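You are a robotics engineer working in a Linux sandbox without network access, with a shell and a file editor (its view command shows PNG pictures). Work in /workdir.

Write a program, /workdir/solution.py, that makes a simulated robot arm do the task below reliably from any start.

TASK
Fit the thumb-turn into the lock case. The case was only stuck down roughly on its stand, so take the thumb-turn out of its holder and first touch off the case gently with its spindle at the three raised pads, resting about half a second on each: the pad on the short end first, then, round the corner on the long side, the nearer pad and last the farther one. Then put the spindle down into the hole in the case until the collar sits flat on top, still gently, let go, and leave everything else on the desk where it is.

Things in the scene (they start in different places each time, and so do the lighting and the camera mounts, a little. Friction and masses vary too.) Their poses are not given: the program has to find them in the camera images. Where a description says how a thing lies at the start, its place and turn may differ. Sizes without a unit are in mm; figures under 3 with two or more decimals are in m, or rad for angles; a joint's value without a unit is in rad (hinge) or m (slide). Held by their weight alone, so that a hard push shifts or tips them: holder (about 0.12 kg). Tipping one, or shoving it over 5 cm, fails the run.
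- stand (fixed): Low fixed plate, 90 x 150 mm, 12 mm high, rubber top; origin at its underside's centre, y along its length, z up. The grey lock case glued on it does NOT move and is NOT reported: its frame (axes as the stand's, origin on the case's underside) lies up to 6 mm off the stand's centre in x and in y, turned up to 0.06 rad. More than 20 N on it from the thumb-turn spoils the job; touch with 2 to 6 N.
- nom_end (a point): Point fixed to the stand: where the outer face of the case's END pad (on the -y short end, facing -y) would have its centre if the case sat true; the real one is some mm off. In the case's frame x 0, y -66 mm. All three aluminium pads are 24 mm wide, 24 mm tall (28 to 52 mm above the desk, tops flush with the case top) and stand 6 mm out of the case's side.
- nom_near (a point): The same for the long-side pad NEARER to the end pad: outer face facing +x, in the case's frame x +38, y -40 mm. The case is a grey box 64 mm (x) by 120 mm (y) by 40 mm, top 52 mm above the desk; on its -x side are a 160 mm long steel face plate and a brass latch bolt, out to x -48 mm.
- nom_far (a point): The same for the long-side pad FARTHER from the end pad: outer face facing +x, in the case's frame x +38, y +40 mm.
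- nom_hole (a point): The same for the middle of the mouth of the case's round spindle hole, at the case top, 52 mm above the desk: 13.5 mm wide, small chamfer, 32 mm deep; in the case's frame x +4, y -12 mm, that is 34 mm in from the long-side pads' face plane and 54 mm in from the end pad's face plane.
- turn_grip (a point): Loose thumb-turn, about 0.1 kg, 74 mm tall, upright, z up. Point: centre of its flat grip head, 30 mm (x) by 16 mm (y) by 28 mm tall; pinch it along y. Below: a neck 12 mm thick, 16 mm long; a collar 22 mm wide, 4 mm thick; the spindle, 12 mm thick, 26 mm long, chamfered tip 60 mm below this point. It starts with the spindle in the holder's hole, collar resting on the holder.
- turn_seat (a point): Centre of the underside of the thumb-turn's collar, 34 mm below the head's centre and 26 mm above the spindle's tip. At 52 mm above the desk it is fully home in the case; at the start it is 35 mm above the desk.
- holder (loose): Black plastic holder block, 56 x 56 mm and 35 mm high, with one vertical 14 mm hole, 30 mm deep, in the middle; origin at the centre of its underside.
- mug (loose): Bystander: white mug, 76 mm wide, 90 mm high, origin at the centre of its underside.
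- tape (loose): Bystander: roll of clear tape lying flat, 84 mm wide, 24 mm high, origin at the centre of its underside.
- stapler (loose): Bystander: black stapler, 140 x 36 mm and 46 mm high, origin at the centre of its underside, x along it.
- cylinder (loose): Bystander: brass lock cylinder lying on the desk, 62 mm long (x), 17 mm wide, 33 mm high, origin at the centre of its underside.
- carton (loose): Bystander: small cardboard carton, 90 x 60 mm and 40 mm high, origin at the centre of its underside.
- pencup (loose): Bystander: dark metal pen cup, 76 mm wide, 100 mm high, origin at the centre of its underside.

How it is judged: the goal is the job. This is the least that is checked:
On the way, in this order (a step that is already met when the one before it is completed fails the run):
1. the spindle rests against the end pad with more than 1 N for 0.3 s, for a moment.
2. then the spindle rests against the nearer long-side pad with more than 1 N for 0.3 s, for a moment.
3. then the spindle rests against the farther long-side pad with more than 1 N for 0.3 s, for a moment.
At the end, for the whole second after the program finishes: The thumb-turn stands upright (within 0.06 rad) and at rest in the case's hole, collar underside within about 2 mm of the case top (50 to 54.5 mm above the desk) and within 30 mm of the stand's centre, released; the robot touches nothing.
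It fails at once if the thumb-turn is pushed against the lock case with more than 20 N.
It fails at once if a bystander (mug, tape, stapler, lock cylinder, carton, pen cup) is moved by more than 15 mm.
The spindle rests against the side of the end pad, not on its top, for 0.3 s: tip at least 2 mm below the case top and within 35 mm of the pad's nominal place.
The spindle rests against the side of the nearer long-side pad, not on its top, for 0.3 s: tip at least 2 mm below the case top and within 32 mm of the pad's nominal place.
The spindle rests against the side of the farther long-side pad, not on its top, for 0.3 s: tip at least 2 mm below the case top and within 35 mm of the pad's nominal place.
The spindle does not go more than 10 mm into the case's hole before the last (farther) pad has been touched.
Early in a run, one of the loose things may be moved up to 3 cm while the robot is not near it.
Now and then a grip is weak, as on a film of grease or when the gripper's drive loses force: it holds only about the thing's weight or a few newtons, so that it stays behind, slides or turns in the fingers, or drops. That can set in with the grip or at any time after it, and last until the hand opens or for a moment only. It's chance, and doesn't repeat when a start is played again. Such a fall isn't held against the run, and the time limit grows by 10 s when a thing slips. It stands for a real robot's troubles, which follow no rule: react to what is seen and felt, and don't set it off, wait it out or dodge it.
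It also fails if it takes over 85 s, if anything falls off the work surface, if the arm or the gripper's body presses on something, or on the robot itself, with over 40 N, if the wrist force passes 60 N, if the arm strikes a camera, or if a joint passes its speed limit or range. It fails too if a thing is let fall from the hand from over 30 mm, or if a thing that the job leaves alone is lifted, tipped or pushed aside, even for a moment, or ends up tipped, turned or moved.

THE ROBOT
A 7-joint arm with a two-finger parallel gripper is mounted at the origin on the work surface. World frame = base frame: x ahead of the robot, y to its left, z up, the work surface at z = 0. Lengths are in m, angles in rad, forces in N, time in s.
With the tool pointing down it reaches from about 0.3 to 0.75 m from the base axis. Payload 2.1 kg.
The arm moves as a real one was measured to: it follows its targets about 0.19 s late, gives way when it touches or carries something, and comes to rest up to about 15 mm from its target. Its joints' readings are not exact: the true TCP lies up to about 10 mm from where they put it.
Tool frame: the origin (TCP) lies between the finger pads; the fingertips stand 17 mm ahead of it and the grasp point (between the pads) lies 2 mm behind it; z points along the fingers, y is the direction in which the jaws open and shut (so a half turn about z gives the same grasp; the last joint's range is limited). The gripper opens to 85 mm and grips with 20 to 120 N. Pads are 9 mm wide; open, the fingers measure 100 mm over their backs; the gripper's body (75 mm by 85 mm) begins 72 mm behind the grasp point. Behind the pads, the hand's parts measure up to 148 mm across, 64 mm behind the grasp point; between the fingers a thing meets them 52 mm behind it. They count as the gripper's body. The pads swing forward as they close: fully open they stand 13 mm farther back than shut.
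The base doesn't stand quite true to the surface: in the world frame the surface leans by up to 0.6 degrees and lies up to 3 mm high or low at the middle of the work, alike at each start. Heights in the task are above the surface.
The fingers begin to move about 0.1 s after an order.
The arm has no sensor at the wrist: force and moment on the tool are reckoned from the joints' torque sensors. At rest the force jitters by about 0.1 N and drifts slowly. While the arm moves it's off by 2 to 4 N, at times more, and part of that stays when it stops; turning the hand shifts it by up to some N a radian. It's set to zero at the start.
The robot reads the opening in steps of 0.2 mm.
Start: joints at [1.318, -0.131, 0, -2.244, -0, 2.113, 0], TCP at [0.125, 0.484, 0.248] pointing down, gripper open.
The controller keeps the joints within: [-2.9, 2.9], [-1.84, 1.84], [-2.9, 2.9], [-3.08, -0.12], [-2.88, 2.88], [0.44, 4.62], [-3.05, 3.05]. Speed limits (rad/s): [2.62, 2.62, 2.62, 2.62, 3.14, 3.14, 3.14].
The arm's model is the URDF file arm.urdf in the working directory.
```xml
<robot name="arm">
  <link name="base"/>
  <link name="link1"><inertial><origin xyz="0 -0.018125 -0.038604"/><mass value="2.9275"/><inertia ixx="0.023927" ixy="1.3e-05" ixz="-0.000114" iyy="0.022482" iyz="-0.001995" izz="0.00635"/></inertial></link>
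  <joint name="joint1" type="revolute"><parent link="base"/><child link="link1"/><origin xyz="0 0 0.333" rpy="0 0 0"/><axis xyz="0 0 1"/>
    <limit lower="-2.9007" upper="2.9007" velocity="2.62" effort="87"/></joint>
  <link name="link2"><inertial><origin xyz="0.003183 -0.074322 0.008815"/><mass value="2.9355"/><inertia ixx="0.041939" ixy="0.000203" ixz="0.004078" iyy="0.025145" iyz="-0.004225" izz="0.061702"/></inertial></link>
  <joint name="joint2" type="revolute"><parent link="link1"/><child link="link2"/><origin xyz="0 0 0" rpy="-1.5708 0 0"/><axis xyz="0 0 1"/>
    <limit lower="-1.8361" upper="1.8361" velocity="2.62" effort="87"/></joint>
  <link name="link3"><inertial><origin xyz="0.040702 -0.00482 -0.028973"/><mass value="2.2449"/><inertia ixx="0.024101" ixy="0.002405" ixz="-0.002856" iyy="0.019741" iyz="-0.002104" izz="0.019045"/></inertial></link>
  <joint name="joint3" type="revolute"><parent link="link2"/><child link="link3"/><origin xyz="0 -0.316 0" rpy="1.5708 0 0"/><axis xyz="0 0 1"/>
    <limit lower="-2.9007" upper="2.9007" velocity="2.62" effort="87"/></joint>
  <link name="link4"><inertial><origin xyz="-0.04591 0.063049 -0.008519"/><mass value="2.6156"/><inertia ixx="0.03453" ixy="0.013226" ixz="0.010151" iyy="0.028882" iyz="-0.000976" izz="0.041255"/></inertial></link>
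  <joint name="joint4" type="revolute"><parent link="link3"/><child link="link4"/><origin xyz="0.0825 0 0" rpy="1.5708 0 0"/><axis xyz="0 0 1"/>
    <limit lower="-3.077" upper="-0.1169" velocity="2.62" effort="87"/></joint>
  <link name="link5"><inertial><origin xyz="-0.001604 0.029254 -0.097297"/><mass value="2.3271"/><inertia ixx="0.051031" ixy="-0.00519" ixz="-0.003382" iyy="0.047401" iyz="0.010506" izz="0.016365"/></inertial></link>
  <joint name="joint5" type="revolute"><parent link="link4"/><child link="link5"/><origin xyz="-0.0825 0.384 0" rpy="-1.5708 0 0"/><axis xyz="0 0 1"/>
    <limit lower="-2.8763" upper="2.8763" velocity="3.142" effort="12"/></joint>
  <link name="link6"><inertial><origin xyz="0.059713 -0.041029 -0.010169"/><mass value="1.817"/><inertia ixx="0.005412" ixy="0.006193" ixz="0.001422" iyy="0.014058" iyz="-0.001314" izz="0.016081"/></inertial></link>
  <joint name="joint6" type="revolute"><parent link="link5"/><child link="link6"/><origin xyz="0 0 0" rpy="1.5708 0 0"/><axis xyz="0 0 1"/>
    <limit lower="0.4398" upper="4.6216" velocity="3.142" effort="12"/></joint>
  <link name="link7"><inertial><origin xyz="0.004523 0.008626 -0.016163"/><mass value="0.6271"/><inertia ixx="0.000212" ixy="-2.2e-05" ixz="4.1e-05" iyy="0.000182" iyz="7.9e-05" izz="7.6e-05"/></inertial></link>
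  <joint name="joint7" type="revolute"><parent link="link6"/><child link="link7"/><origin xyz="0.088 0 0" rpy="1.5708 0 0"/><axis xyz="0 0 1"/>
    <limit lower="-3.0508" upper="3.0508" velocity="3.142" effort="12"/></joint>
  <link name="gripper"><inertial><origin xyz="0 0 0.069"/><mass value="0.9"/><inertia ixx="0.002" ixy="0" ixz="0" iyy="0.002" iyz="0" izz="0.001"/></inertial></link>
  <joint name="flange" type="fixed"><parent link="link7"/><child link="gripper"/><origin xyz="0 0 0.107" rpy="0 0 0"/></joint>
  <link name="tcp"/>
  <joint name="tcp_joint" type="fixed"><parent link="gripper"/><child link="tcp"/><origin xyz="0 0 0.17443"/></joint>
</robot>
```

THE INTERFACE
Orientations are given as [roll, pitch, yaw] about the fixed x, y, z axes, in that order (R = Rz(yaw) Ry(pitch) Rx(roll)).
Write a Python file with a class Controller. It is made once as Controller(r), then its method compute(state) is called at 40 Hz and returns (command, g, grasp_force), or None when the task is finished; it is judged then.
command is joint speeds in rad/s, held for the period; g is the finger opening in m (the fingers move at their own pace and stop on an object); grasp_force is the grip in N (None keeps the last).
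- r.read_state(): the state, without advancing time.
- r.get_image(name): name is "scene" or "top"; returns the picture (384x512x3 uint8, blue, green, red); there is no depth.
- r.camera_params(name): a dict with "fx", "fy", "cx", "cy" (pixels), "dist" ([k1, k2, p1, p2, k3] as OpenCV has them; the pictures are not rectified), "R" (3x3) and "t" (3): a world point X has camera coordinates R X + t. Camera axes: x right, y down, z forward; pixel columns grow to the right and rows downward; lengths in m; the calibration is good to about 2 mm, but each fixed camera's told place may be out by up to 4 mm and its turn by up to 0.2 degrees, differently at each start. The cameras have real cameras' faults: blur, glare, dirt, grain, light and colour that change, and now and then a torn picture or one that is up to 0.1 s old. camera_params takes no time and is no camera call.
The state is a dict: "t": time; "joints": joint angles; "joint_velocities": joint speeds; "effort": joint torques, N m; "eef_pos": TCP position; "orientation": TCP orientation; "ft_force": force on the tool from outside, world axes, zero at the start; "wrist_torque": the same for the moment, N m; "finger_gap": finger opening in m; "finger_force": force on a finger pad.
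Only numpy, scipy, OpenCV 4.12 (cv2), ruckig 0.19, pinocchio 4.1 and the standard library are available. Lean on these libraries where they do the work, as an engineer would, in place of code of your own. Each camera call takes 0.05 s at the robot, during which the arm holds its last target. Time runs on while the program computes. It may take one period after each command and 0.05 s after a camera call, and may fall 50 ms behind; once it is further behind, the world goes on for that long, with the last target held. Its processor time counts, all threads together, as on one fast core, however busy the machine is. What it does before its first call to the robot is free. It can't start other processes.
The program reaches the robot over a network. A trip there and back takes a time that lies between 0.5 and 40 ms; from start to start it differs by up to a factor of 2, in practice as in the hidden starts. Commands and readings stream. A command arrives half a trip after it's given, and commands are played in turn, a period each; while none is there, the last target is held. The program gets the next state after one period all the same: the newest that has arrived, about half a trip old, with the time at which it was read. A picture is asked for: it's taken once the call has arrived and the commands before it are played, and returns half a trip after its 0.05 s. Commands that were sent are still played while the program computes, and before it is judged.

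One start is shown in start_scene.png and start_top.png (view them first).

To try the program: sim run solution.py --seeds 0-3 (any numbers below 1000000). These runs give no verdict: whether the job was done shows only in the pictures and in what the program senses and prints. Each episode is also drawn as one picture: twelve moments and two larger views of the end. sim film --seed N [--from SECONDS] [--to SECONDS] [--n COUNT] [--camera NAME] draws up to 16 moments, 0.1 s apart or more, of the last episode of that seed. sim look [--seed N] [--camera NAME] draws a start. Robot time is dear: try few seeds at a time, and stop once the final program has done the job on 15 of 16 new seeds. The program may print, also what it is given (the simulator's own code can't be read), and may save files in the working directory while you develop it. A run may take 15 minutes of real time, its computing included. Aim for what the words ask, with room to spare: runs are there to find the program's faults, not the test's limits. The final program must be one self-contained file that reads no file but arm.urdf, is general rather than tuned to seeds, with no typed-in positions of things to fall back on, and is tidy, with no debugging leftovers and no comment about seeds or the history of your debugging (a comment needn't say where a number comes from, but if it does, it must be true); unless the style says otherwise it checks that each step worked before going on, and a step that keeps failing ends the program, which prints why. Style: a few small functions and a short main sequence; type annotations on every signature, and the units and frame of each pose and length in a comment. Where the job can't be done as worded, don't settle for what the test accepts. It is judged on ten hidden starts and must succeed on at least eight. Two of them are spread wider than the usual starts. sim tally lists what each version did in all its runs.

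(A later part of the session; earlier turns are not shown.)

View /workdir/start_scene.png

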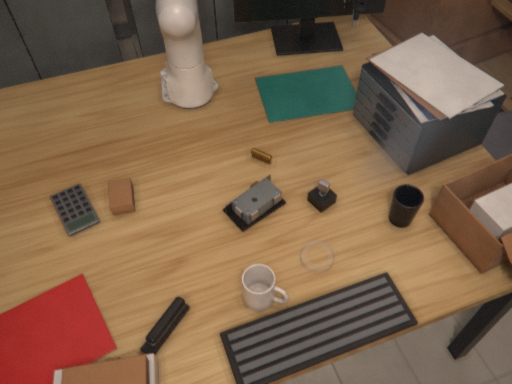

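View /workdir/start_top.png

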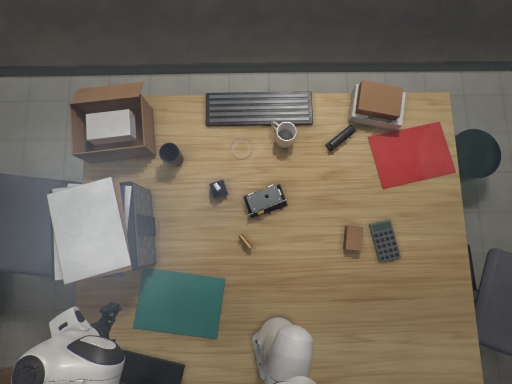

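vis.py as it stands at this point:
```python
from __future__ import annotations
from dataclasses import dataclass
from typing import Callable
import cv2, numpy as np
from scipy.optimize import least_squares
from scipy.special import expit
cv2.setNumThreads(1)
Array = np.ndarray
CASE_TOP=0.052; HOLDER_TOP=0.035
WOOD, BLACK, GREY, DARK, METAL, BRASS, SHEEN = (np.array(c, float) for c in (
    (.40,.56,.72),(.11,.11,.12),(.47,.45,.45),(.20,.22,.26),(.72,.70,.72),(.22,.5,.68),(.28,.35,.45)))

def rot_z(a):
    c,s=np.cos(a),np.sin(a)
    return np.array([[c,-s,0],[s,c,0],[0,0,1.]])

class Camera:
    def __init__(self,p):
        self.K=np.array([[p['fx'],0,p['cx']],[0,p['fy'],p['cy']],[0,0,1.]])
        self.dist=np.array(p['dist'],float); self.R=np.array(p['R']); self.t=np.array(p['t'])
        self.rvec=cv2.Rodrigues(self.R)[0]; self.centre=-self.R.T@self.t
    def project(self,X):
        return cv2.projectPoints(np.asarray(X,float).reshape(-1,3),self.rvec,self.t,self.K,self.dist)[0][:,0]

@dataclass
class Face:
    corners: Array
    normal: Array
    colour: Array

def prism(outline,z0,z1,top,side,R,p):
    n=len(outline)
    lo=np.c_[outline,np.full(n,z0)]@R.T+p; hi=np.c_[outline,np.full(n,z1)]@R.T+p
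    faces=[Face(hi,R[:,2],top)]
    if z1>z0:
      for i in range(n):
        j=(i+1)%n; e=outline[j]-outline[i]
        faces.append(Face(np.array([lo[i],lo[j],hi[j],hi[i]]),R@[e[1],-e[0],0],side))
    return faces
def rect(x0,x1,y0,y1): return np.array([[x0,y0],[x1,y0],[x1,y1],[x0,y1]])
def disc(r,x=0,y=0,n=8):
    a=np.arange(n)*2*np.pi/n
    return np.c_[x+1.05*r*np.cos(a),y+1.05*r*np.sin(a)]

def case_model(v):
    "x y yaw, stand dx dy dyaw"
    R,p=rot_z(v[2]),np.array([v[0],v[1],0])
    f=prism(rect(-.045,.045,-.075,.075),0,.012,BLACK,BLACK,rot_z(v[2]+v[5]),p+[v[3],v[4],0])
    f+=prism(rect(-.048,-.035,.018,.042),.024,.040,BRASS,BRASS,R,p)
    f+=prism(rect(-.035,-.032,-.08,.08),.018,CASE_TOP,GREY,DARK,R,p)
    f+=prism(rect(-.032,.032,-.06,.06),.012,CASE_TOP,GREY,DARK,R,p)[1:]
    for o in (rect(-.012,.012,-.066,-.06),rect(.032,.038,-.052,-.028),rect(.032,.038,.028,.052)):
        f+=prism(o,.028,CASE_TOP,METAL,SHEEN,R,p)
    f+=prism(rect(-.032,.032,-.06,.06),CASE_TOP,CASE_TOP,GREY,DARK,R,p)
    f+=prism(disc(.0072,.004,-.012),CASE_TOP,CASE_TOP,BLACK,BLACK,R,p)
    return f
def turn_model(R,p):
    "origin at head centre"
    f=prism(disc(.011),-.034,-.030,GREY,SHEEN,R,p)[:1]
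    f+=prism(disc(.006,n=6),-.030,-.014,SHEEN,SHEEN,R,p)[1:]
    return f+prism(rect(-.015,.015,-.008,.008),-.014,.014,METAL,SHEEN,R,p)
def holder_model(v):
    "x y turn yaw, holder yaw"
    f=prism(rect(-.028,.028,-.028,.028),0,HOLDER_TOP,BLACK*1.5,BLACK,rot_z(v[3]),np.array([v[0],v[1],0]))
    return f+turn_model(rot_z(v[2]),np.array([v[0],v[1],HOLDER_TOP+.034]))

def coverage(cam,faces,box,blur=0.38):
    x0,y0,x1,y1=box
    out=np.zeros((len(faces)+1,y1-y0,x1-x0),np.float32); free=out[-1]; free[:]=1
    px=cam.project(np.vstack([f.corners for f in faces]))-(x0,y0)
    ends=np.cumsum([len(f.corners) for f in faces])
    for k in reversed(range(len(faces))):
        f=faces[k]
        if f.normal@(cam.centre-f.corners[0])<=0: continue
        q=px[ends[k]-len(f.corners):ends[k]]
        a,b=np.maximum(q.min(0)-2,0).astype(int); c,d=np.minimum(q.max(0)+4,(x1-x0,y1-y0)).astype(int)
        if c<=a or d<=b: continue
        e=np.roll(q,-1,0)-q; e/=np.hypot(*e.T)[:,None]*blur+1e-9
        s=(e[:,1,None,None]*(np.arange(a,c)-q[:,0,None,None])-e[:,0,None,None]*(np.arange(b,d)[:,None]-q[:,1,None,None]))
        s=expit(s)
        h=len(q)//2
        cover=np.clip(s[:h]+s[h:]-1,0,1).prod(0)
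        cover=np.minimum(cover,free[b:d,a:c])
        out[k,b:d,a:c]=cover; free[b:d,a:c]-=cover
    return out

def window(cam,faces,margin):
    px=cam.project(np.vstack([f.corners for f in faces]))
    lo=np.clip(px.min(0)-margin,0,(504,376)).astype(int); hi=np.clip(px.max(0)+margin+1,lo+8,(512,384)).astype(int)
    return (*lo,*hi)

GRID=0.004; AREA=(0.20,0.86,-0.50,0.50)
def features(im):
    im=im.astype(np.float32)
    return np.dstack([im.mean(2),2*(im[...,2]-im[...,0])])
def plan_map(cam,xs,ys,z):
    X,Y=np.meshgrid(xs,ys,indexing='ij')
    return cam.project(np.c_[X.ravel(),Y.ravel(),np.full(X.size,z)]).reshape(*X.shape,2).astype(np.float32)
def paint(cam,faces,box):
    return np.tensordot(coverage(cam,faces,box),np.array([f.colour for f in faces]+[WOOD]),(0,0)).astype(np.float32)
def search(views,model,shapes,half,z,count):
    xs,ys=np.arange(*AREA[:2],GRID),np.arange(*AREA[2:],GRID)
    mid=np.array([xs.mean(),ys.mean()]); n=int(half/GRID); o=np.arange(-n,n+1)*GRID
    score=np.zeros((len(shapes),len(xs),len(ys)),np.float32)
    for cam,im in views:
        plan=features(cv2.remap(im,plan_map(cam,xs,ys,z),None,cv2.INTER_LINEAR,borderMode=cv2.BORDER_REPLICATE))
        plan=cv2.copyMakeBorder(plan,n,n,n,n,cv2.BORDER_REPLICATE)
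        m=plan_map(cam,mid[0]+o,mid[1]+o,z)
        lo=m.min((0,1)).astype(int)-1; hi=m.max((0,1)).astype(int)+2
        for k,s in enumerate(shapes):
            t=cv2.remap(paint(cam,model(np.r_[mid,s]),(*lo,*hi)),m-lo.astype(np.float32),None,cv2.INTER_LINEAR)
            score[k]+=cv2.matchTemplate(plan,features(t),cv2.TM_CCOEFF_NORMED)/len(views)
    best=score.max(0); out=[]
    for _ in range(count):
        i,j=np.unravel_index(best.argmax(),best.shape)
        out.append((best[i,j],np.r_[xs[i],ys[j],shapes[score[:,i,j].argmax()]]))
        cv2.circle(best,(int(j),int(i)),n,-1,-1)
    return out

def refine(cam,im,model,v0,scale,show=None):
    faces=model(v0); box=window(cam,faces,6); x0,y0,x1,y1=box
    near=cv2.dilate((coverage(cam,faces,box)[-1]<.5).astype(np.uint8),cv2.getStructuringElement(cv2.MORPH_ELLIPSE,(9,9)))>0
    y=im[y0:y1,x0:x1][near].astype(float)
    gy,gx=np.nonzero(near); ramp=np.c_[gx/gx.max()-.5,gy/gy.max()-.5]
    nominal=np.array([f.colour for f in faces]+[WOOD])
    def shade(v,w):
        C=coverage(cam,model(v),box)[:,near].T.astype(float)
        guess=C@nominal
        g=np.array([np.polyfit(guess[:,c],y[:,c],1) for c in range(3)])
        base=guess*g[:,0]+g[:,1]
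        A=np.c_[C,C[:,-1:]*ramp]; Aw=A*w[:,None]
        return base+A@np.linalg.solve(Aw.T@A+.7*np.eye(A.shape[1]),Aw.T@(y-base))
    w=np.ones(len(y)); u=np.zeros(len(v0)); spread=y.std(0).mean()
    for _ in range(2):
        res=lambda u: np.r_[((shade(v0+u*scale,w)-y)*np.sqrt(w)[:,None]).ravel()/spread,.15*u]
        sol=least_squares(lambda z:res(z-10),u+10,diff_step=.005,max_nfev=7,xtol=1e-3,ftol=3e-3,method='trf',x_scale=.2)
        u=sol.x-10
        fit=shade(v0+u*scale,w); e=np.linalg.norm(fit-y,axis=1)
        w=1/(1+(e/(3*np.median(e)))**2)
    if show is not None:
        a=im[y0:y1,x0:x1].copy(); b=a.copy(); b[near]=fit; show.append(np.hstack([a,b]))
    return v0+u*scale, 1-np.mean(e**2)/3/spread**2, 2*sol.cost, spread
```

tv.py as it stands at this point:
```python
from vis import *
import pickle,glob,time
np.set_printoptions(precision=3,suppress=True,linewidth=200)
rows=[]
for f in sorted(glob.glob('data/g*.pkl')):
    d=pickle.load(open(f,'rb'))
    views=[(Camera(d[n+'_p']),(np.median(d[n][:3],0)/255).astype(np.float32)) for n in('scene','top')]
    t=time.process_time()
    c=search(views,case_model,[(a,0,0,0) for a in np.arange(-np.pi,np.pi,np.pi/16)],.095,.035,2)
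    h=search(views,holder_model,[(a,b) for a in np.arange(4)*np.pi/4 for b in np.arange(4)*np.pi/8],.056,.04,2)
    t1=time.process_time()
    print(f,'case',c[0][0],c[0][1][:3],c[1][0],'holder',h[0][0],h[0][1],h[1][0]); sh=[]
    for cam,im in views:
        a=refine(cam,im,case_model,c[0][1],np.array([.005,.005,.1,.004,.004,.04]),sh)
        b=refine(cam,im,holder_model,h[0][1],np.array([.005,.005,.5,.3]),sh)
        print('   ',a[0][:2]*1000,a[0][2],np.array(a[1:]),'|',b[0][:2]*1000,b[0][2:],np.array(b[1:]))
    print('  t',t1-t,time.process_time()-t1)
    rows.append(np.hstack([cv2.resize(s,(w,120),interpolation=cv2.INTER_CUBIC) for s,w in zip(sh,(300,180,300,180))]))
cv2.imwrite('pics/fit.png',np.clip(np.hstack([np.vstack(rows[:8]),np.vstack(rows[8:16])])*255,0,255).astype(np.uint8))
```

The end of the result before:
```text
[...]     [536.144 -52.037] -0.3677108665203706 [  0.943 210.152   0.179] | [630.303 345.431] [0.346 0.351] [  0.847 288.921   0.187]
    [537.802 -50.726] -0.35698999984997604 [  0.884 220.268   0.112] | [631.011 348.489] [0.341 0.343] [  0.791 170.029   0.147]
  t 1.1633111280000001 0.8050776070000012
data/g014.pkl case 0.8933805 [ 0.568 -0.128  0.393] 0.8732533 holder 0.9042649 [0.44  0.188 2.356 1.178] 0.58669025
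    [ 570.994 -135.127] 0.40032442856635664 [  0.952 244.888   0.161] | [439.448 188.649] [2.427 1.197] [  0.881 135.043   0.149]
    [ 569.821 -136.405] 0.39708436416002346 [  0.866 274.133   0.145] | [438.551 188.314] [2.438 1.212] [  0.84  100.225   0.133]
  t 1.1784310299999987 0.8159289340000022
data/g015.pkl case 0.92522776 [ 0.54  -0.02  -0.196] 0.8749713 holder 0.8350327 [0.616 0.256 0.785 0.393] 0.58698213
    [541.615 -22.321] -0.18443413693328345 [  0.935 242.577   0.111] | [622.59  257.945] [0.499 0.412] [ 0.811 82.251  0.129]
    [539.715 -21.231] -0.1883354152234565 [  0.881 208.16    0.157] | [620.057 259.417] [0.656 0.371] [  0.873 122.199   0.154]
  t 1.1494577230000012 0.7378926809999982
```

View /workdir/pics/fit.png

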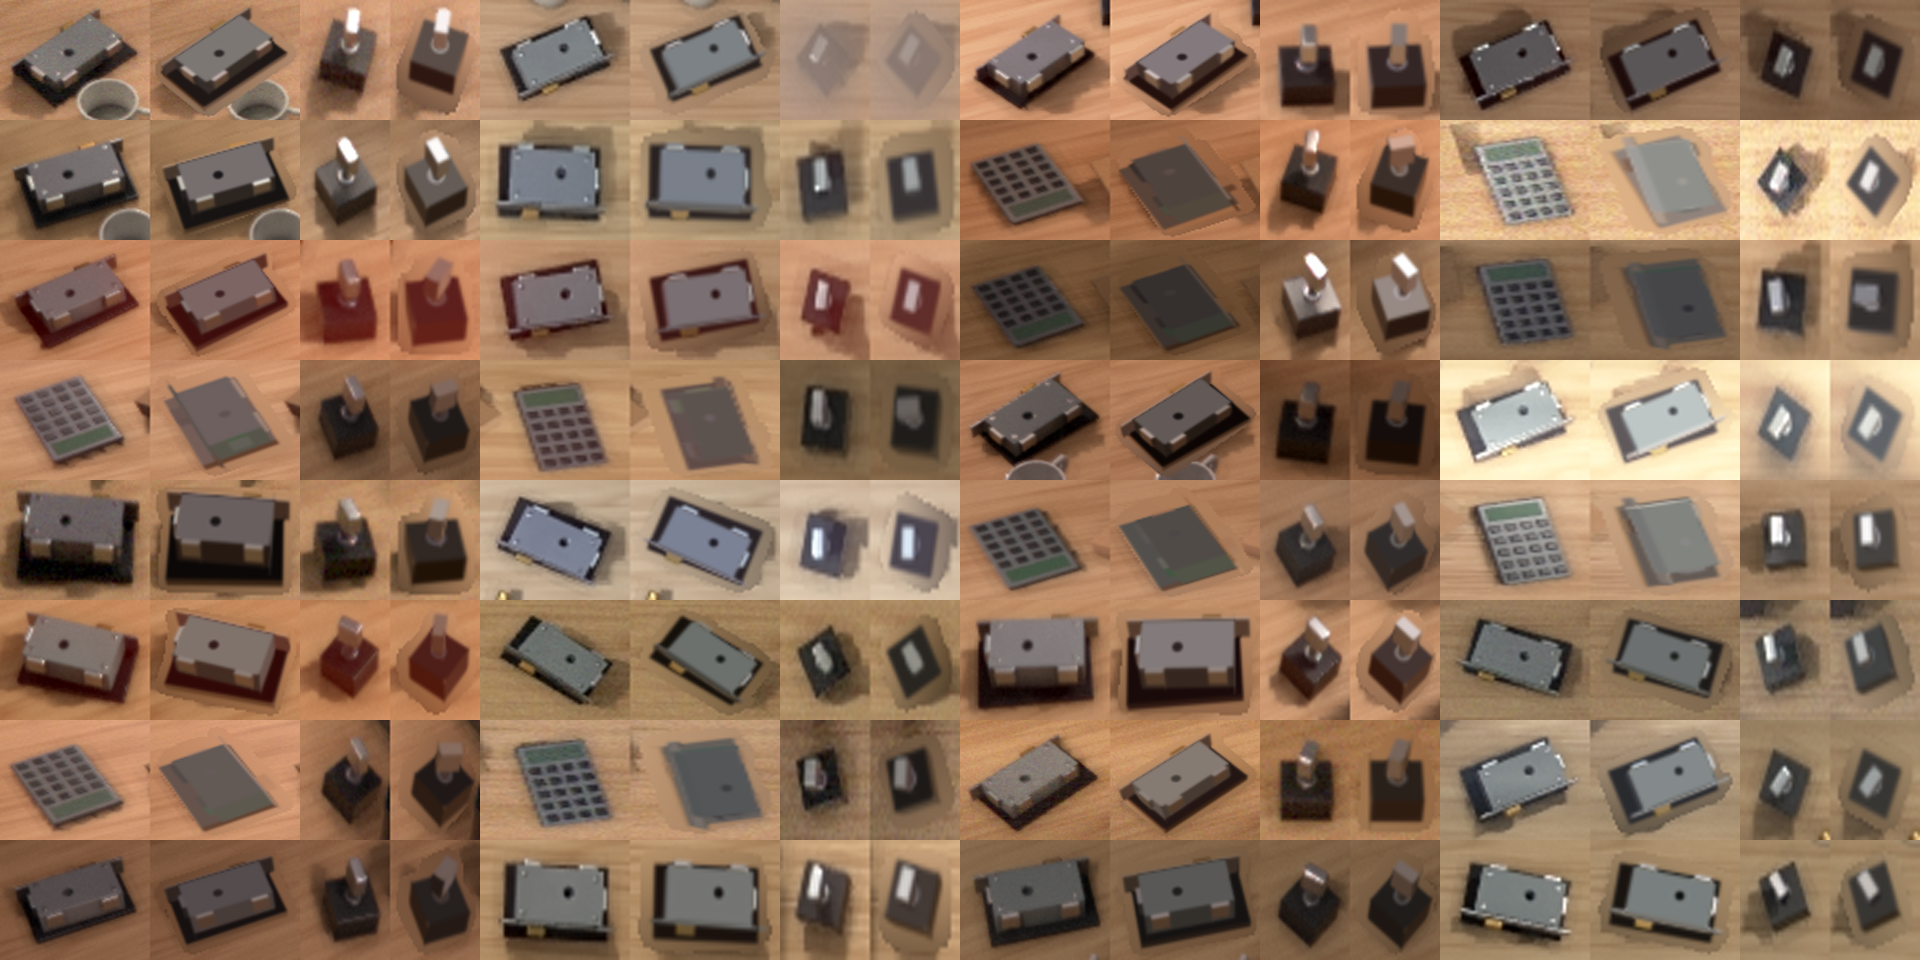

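```bash
cd /workdir; python - <<'E'
s=open('vis.py').read()
s=s.replace('''    return np.dstack([im.mean(2),2*(im[...,2]-im[...,0])])''','''    f=np.dstack([im.mean(2),1.5*(im[...,2]-im[...,0])])
    f=cv2.GaussianBlur(f,(0,0),.8)-cv2.GaussianBlur(f,(0,0),2.5)
    return f/np.sqrt(cv2.GaussianBlur((f**2).sum(2),(0,0),6)+1e-4)[...,None]''')
i=s.index('def refine')
s=s[:i]+'''
class Patch:
    def __init__(self,cam,im,faces):
        self.cam=cam; self.box=x0,y0,x1,y1=window(cam,faces,6)
        self.near=cv2.dilate((coverage(cam,faces,self.box)[-1]<.5).astype(np.uint8),cv2.getStructuringElement(cv2.MORPH_ELLIPSE,(9,9)))>0
        self.crop=im[y0:y1,x0:x1]
        self.y=self.crop[self.near].astype(float)
        gy,gx=np.nonzero(self.near); self.ramp=np.c_[gx/gx.max()-.5,gy/gy.max()-.5]
        self.w=np.ones(len(self.y)); self.spread=self.y.std(0).mean()+.01
    def error(self,faces):
        C=coverage(self.cam,faces,self.box)[:,self.near].T.astype(float)
        guess=C@np.array([f.colour for f in faces]+[WOOD]); guess-=guess.mean(0)
        y=self.y-self.y.mean(0)
        y=y-guess*np.maximum((guess*y).sum(0)/(guess**2).sum(0),0)
        A=np.c_[C,C[:,-1:]*self.ramp]; Aw=A*self.w[:,None]
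        tint=np.linalg.solve(Aw.T@A+.7*np.eye(A.shape[1]),Aw.T@y)
        return (y-A@tint)/self.spread
    def likeness(self,faces):
        a,b=(features(i)[self.near].ravel() for i in (self.crop,paint(self.cam,faces,self.box)))
        return float(np.corrcoef(a,b)[0,1])

def refine(cam,im,model,v0,scale,show=None):
    P=Patch(cam,im,model(v0)); u=np.zeros(len(v0))
    for _ in range(2):
        res=lambda u: np.r_[(P.error(model(v0+u*scale))*np.sqrt(P.w)[:,None]).ravel(),.15*u]
        sol=least_squares(lambda z:res(z-10),u+10,diff_step=.005,max_nfev=7,xtol=1e-3,ftol=3e-3,method='trf',x_scale=.2)
        u=sol.x-10
        E=P.error(model(v0+u*scale)); e=np.linalg.norm(E,axis=1)
        P.w=1/(1+(e/(3*np.median(e)))**2)
    if show is not None:
        a=P.crop.copy(); b=a.copy(); b[P.near]-=E*P.spread; show.append(np.hstack([a,b]))
    return v0+u*scale, P.likeness(model(v0+u*scale)), P.spread
def scan_yaw(cam,im,v):
    P=Patch(cam,im,holder_model(v))
    return np.array([(P.error(holder_model([v[0],v[1],a,v[3]]))**2).sum() for a in np.arange(18)*np.pi/18])
'''
open('vis.py','w').write(s)
s=open('tv.py').read()
s=s.replace("    for cam,im in views:\n","    hs=[refine(cam,im,holder_model,h[0][1],np.array([.005,.005,.5,.3]))[0] for cam,im in views]\n    sc=[scan_yaw(*v,x) for v,x in zip(views,hs)];print('   ',[x.argmin() for x in sc]);yaw=sum(np.log(x) for x in sc).argmin()*np.pi/18\n    for (cam,im),hv in zip(views,hs):\n        hv[2]=yaw\n").replace("b=refine(cam,im,holder_model,h[0][1],","b=refine(cam,im,holder_model,hv,")
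s=s.replace("        print('   ',a[0]","        fl=refine(cam,im,case_model,c[0][1]+[0,0,np.pi,0,0,0],np.array([.005,.005,.1,.004,.004,.04]))[1]\n        print('   flip %.2f'%fl,a[0]")
open('tv.py','w').write(s)
E
OMP_NUM_THREADS=1 python tv.py
```

View /workdir/pics/fit.png

```text
data/g000.pkl case 0.64068043 [ 0.632 -0.068  0.393] 0.48787045 holder 0.40543485 [0.608 0.168 1.571 0.785] 0.36200792
    [np.int64(15), np.int64(15)]
   flip 0.31 [625.793 -68.489] 0.41635310016266514 [0.736 0.178] | [603.542 171.923] [2.611 0.847] [0.788 0.215]
   flip 0.64 [634.718 -68.466] 0.4232615359501205 [0.869 0.144] | [612.746 169.452] [2.584 0.87 ] [0.72  0.056]
  t 1.030180514 1.341425866
data/g001.pkl case 0.60101 [ 0.612 -0.06   0.   ] 0.42747167 holder 0.52705646 [0.588 0.124 0.    0.   ] 0.36296934
    [np.int64(0), np.int64(1)]
   flip 0.42 [614.438 -61.487] -0.0646514684517232 [0.738 0.183] | [588.805 118.572] [0.066 0.065] [0.691 0.199]
   flip 0.62 [608.513 -55.158] -0.06112987877359473 [0.848 0.137] | [584.097 124.614] [0.113 0.123] [0.888 0.156]
  t 1.1185093869999996 1.6218258319999999
data/g002.pkl case 0.7785399 [ 0.492 -0.116  0.196] 0.4804472 holder 0.56762487 [0.492 0.18  0.    1.178] 0.31507242
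    [np.int64(17), np.int64(17)]
   flip 0.53 [ 492.438 -114.828] 0.16162149634769438 [0.848 0.151] | [491.87  177.188] [2.982 1.32 ] [0.754 0.163]
   flip 0.62 [ 491.658 -117.083] 0.1531429726340507 [0.827 0.139] | [491.397 176.959] [3.001 1.322] [0.751 0.166]
  t 1.2007824930000002 1.4724010659999989
data/g003.pkl case 0.7267486 [ 0.552  0.024 -0.196] 0.5081634 holder 0.5892639 [0.628 0.288 1.571 0.   ] 0.39278618
    [np.int64(0), np.int64(0)]
   flip 0.46 [549.781  24.089] -0.13465131173946415 [0.819 0.179] | [626.838 291.091] [-0.044 -0.081] [0.877 0.135]
   flip 0.57 [550.333  22.325] -0.1437827342412291 [0.819 0.142] | [627.993 287.882] [-0.011 -0.09 ] [0.88  0.124]
  t 1.056786742 1.4163471310000002
data/g004.pkl case 0.6359742 [ 0.456  0.012 -0.393] 0.45662048 holder 0.47737488 [0.412 0.24  1.571 1.178] 0.3552292
    [np.int64(0), np.int64(0)]
   flip 0.50 [454.503   9.988] -0.4561785243054926 [0.847 0.181] | [408.917 240.508] [-0.085  1.31 ] [0.73  0.202]
   flip 0.64 [454.087  12.639] -0.4602789578973411 [0.863 0.162] | [409.281 244.04 ] [-0.023  1.365] [0.788 0.198]
  t 1.2120881699999995 1.4931627249999995
data/g005.pkl case 0.74284005 [ 0.556 -0.104 -0.589] 0.49921316 holder 0.55186546 [0.456 0.136 1.571 0.393] 0.3657753
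    [np.int64(4), np.int64(4)]
   flip 0.48 [ 552.431 -102.541] -0.6413316903080174 [0.743 0.165] | [451.905 138.082] [0.739 0.561] [0.749 0.164]
   flip 0.69 [ 557.429 -105.904] -0.639146742007026 [0.872 0.138] | [455.976 135.533] [0.661 0.528] [0.86  0.159]
  t 1.2164547520000006 1.5097698899999994
data/g006.pkl case 0.6373926 [ 0.612 -0.072  0.   ] 0.47263104 holder 0.4230277 [0.568 0.376 1.571 0.393] 0.38670796
    [np.int64(0), np.int64(0)]
   flip 0.41 [612.862 -74.26 ] -0.10002457050135086 [0.784 0.176] | [572.794 378.592] [-0.015  0.269] [0.77  0.136]
   flip 0.53 [609.419 -75.462] -0.08939113038108655 [0.813 0.124] | [568.05  377.211] [0.015 0.274] [0.798 0.132]
  t 1.2115690820000005 1.6357155379999995
data/g007.pkl case 0.80854225 [ 0.412 -0.1    0.   ] 0.45509034 holder 0.43124825 [0.604 0.272 1.571 1.178] 0.38546944
    [np.int64(17), np.int64(17)]
   flip 0.32 [ 413.916 -100.237] -0.038575473560834087 [0.732 0.104] | [603.345 273.193] [2.979 1.369] [0.772 0.123]
   flip 0.69 [ 416.157 -104.187] -0.03638407254175426 [0.901 0.161] | [602.877 270.715] [2.983 1.344] [0.784 0.186]
  t 1.2175323960000028 1.5512535589999992
data/g008.pkl case 0.59204537 [0.536 0.032 0.393] 0.38924968 holder 0.6590024 [0.464 0.188 2.356 1.178] 0.33452857
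    [np.int64(16), np.int64(16)]
   flip 0.37 [539.883  32.022] 0.4402098413761914 [0.702 0.205] | [468.612 186.653] [2.774 1.263] [0.84 0.2 ]
   flip 0.53 [532.935  32.188] 0.43209117272450237 [0.772 0.129] | [461.961 187.704] [2.739 1.243] [0.91  0.128]
  t 1.2292973469999993 1.613135543000002
data/g009.pkl case 0.6890416 [ 0.636 -0.048  0.589] 0.42739516 holder 0.55897826 [0.488 0.184 1.571 0.785] 0.37339568
    [np.int64(15), np.int64(15)]
   flip 0.36 [632.05  -43.438] 0.6238322339556126 [0.741 0.182] | [484.873 187.659] [2.571 0.836] [0.82  0.206]
   flip 0.69 [638.187 -45.216] 0.6196280569102297 [0.88  0.192] | [491.83  184.363] [2.613 0.844] [0.831 0.218]
  t 1.223440361999998 1.5714342919999993
data/g010.pkl case 0.5380526 [ 0.648 -0.116  0.   ] 0.43634543 holder 0.4030954 [0.532 0.252 1.571 0.   ] 0.38571686
    [np.int64(1), np.int64(1)]
   flip 0.45 [ 650.372 -117.956] -0.07936043414050112 [0.764 0.18 ] | [532.163 258.496] [ 0.159 -0.127] [0.497 0.216]
   flip 0.61 [ 647.123 -121.774] -0.079210580571805 [0.846 0.157] | [530.371 254.133] [ 0.182 -0.063] [0.842 0.169]
  t 1.221230932000001 1.7469020750000013
data/g011.pkl case 0.7060232 [ 0.604 -0.012  0.393] 0.45639074 holder 0.6652144 [0.408 0.236 2.356 1.178] 0.36186418
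    [np.int64(14), np.int64(14)]
   flip 0.41 [607.267 -15.193] 0.3883887671006436 [0.727 0.171] | [407.793 236.339] [2.491 1.069] [0.893 0.117]
   flip 0.63 [604.856 -13.452] 0.39385225032127524 [0.831 0.177] | [406.354 238.689] [2.476 1.061] [0.919 0.164]
  t 1.2450161910000013 1.5370044409999934
data/g012.pkl case 0.62980455 [ 0.536  0.108 -0.393] 0.46525145 holder 0.43236077 [0.596 0.328 1.571 0.   ] 0.3354732
    [np.int64(0), np.int64(1)]
   flip 0.48 [537.945 104.813] -0.33760392941312534 [0.853 0.132] | [598.719 324.661] [0.036 0.129] [0.887 0.145]
   flip 0.57 [532.711 107.42 ] -0.33345691661823107 [0.822 0.179] | [593.214 328.079] [0.091 0.109] [0.798 0.178]
  t 1.253934448999999 1.4951996899999997
data/g013.pkl case 0.7300457 [ 0.536 -0.056 -0.393] 0.5267328 holder 0.3934495 [0.628 0.344 1.571 0.393] 0.36932126
    [np.int64(1), np.int64(1)]
   flip 0.57 [536.144 -52.037] -0.36770816966185327 [0.909 0.189] | [630.308 345.783] [0.252 0.343] [0.749 0.198]
   flip 0.68 [537.802 -50.726] -0.3569874391997441 [0.894 0.122] | [631.22  349.173] [0.24  0.332] [0.776 0.157]
  t 1.2434283369999974 1.4342914460000031
data/g014.pkl case 0.6435815 [ 0.568 -0.132  0.393] 0.42555234 holder 0.73776585 [0.44  0.188 2.356 1.178] 0.35616225
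    [np.int64(1), np.int64(14)]
   flip 0.50 [ 570.878 -135.566] 0.39857877006034403 [0.837 0.171] | [439.406 188.714] [2.427 1.198] [0.873 0.158]
   flip 0.45 [ 569.811 -136.378] 0.39725404697018246 [0.748 0.155] | [438.575 188.295] [2.437 1.213] [0.895 0.143]
  t 1.2285141400000015 1.433723730000004
data/g015.pkl case 0.76265436 [ 0.54  -0.02  -0.196] 0.47405052 holder 0.53107107 [0.62  0.256 0.785 0.393] 0.37576354
    [np.int64(9), np.int64(4)]
   flip 0.52 [541.615 -22.321] -0.18443358334495788 [0.899 0.121] | [623.211 257.192] [0.597 0.409] [0.804 0.136]
   flip 0.56 [539.715 -21.231] -0.1883346406229915 [0.794 0.167] | [620.145 259.465] [0.655 0.371] [0.848 0.164]
  t 1.2251667379999986 1.5649878090000016
```

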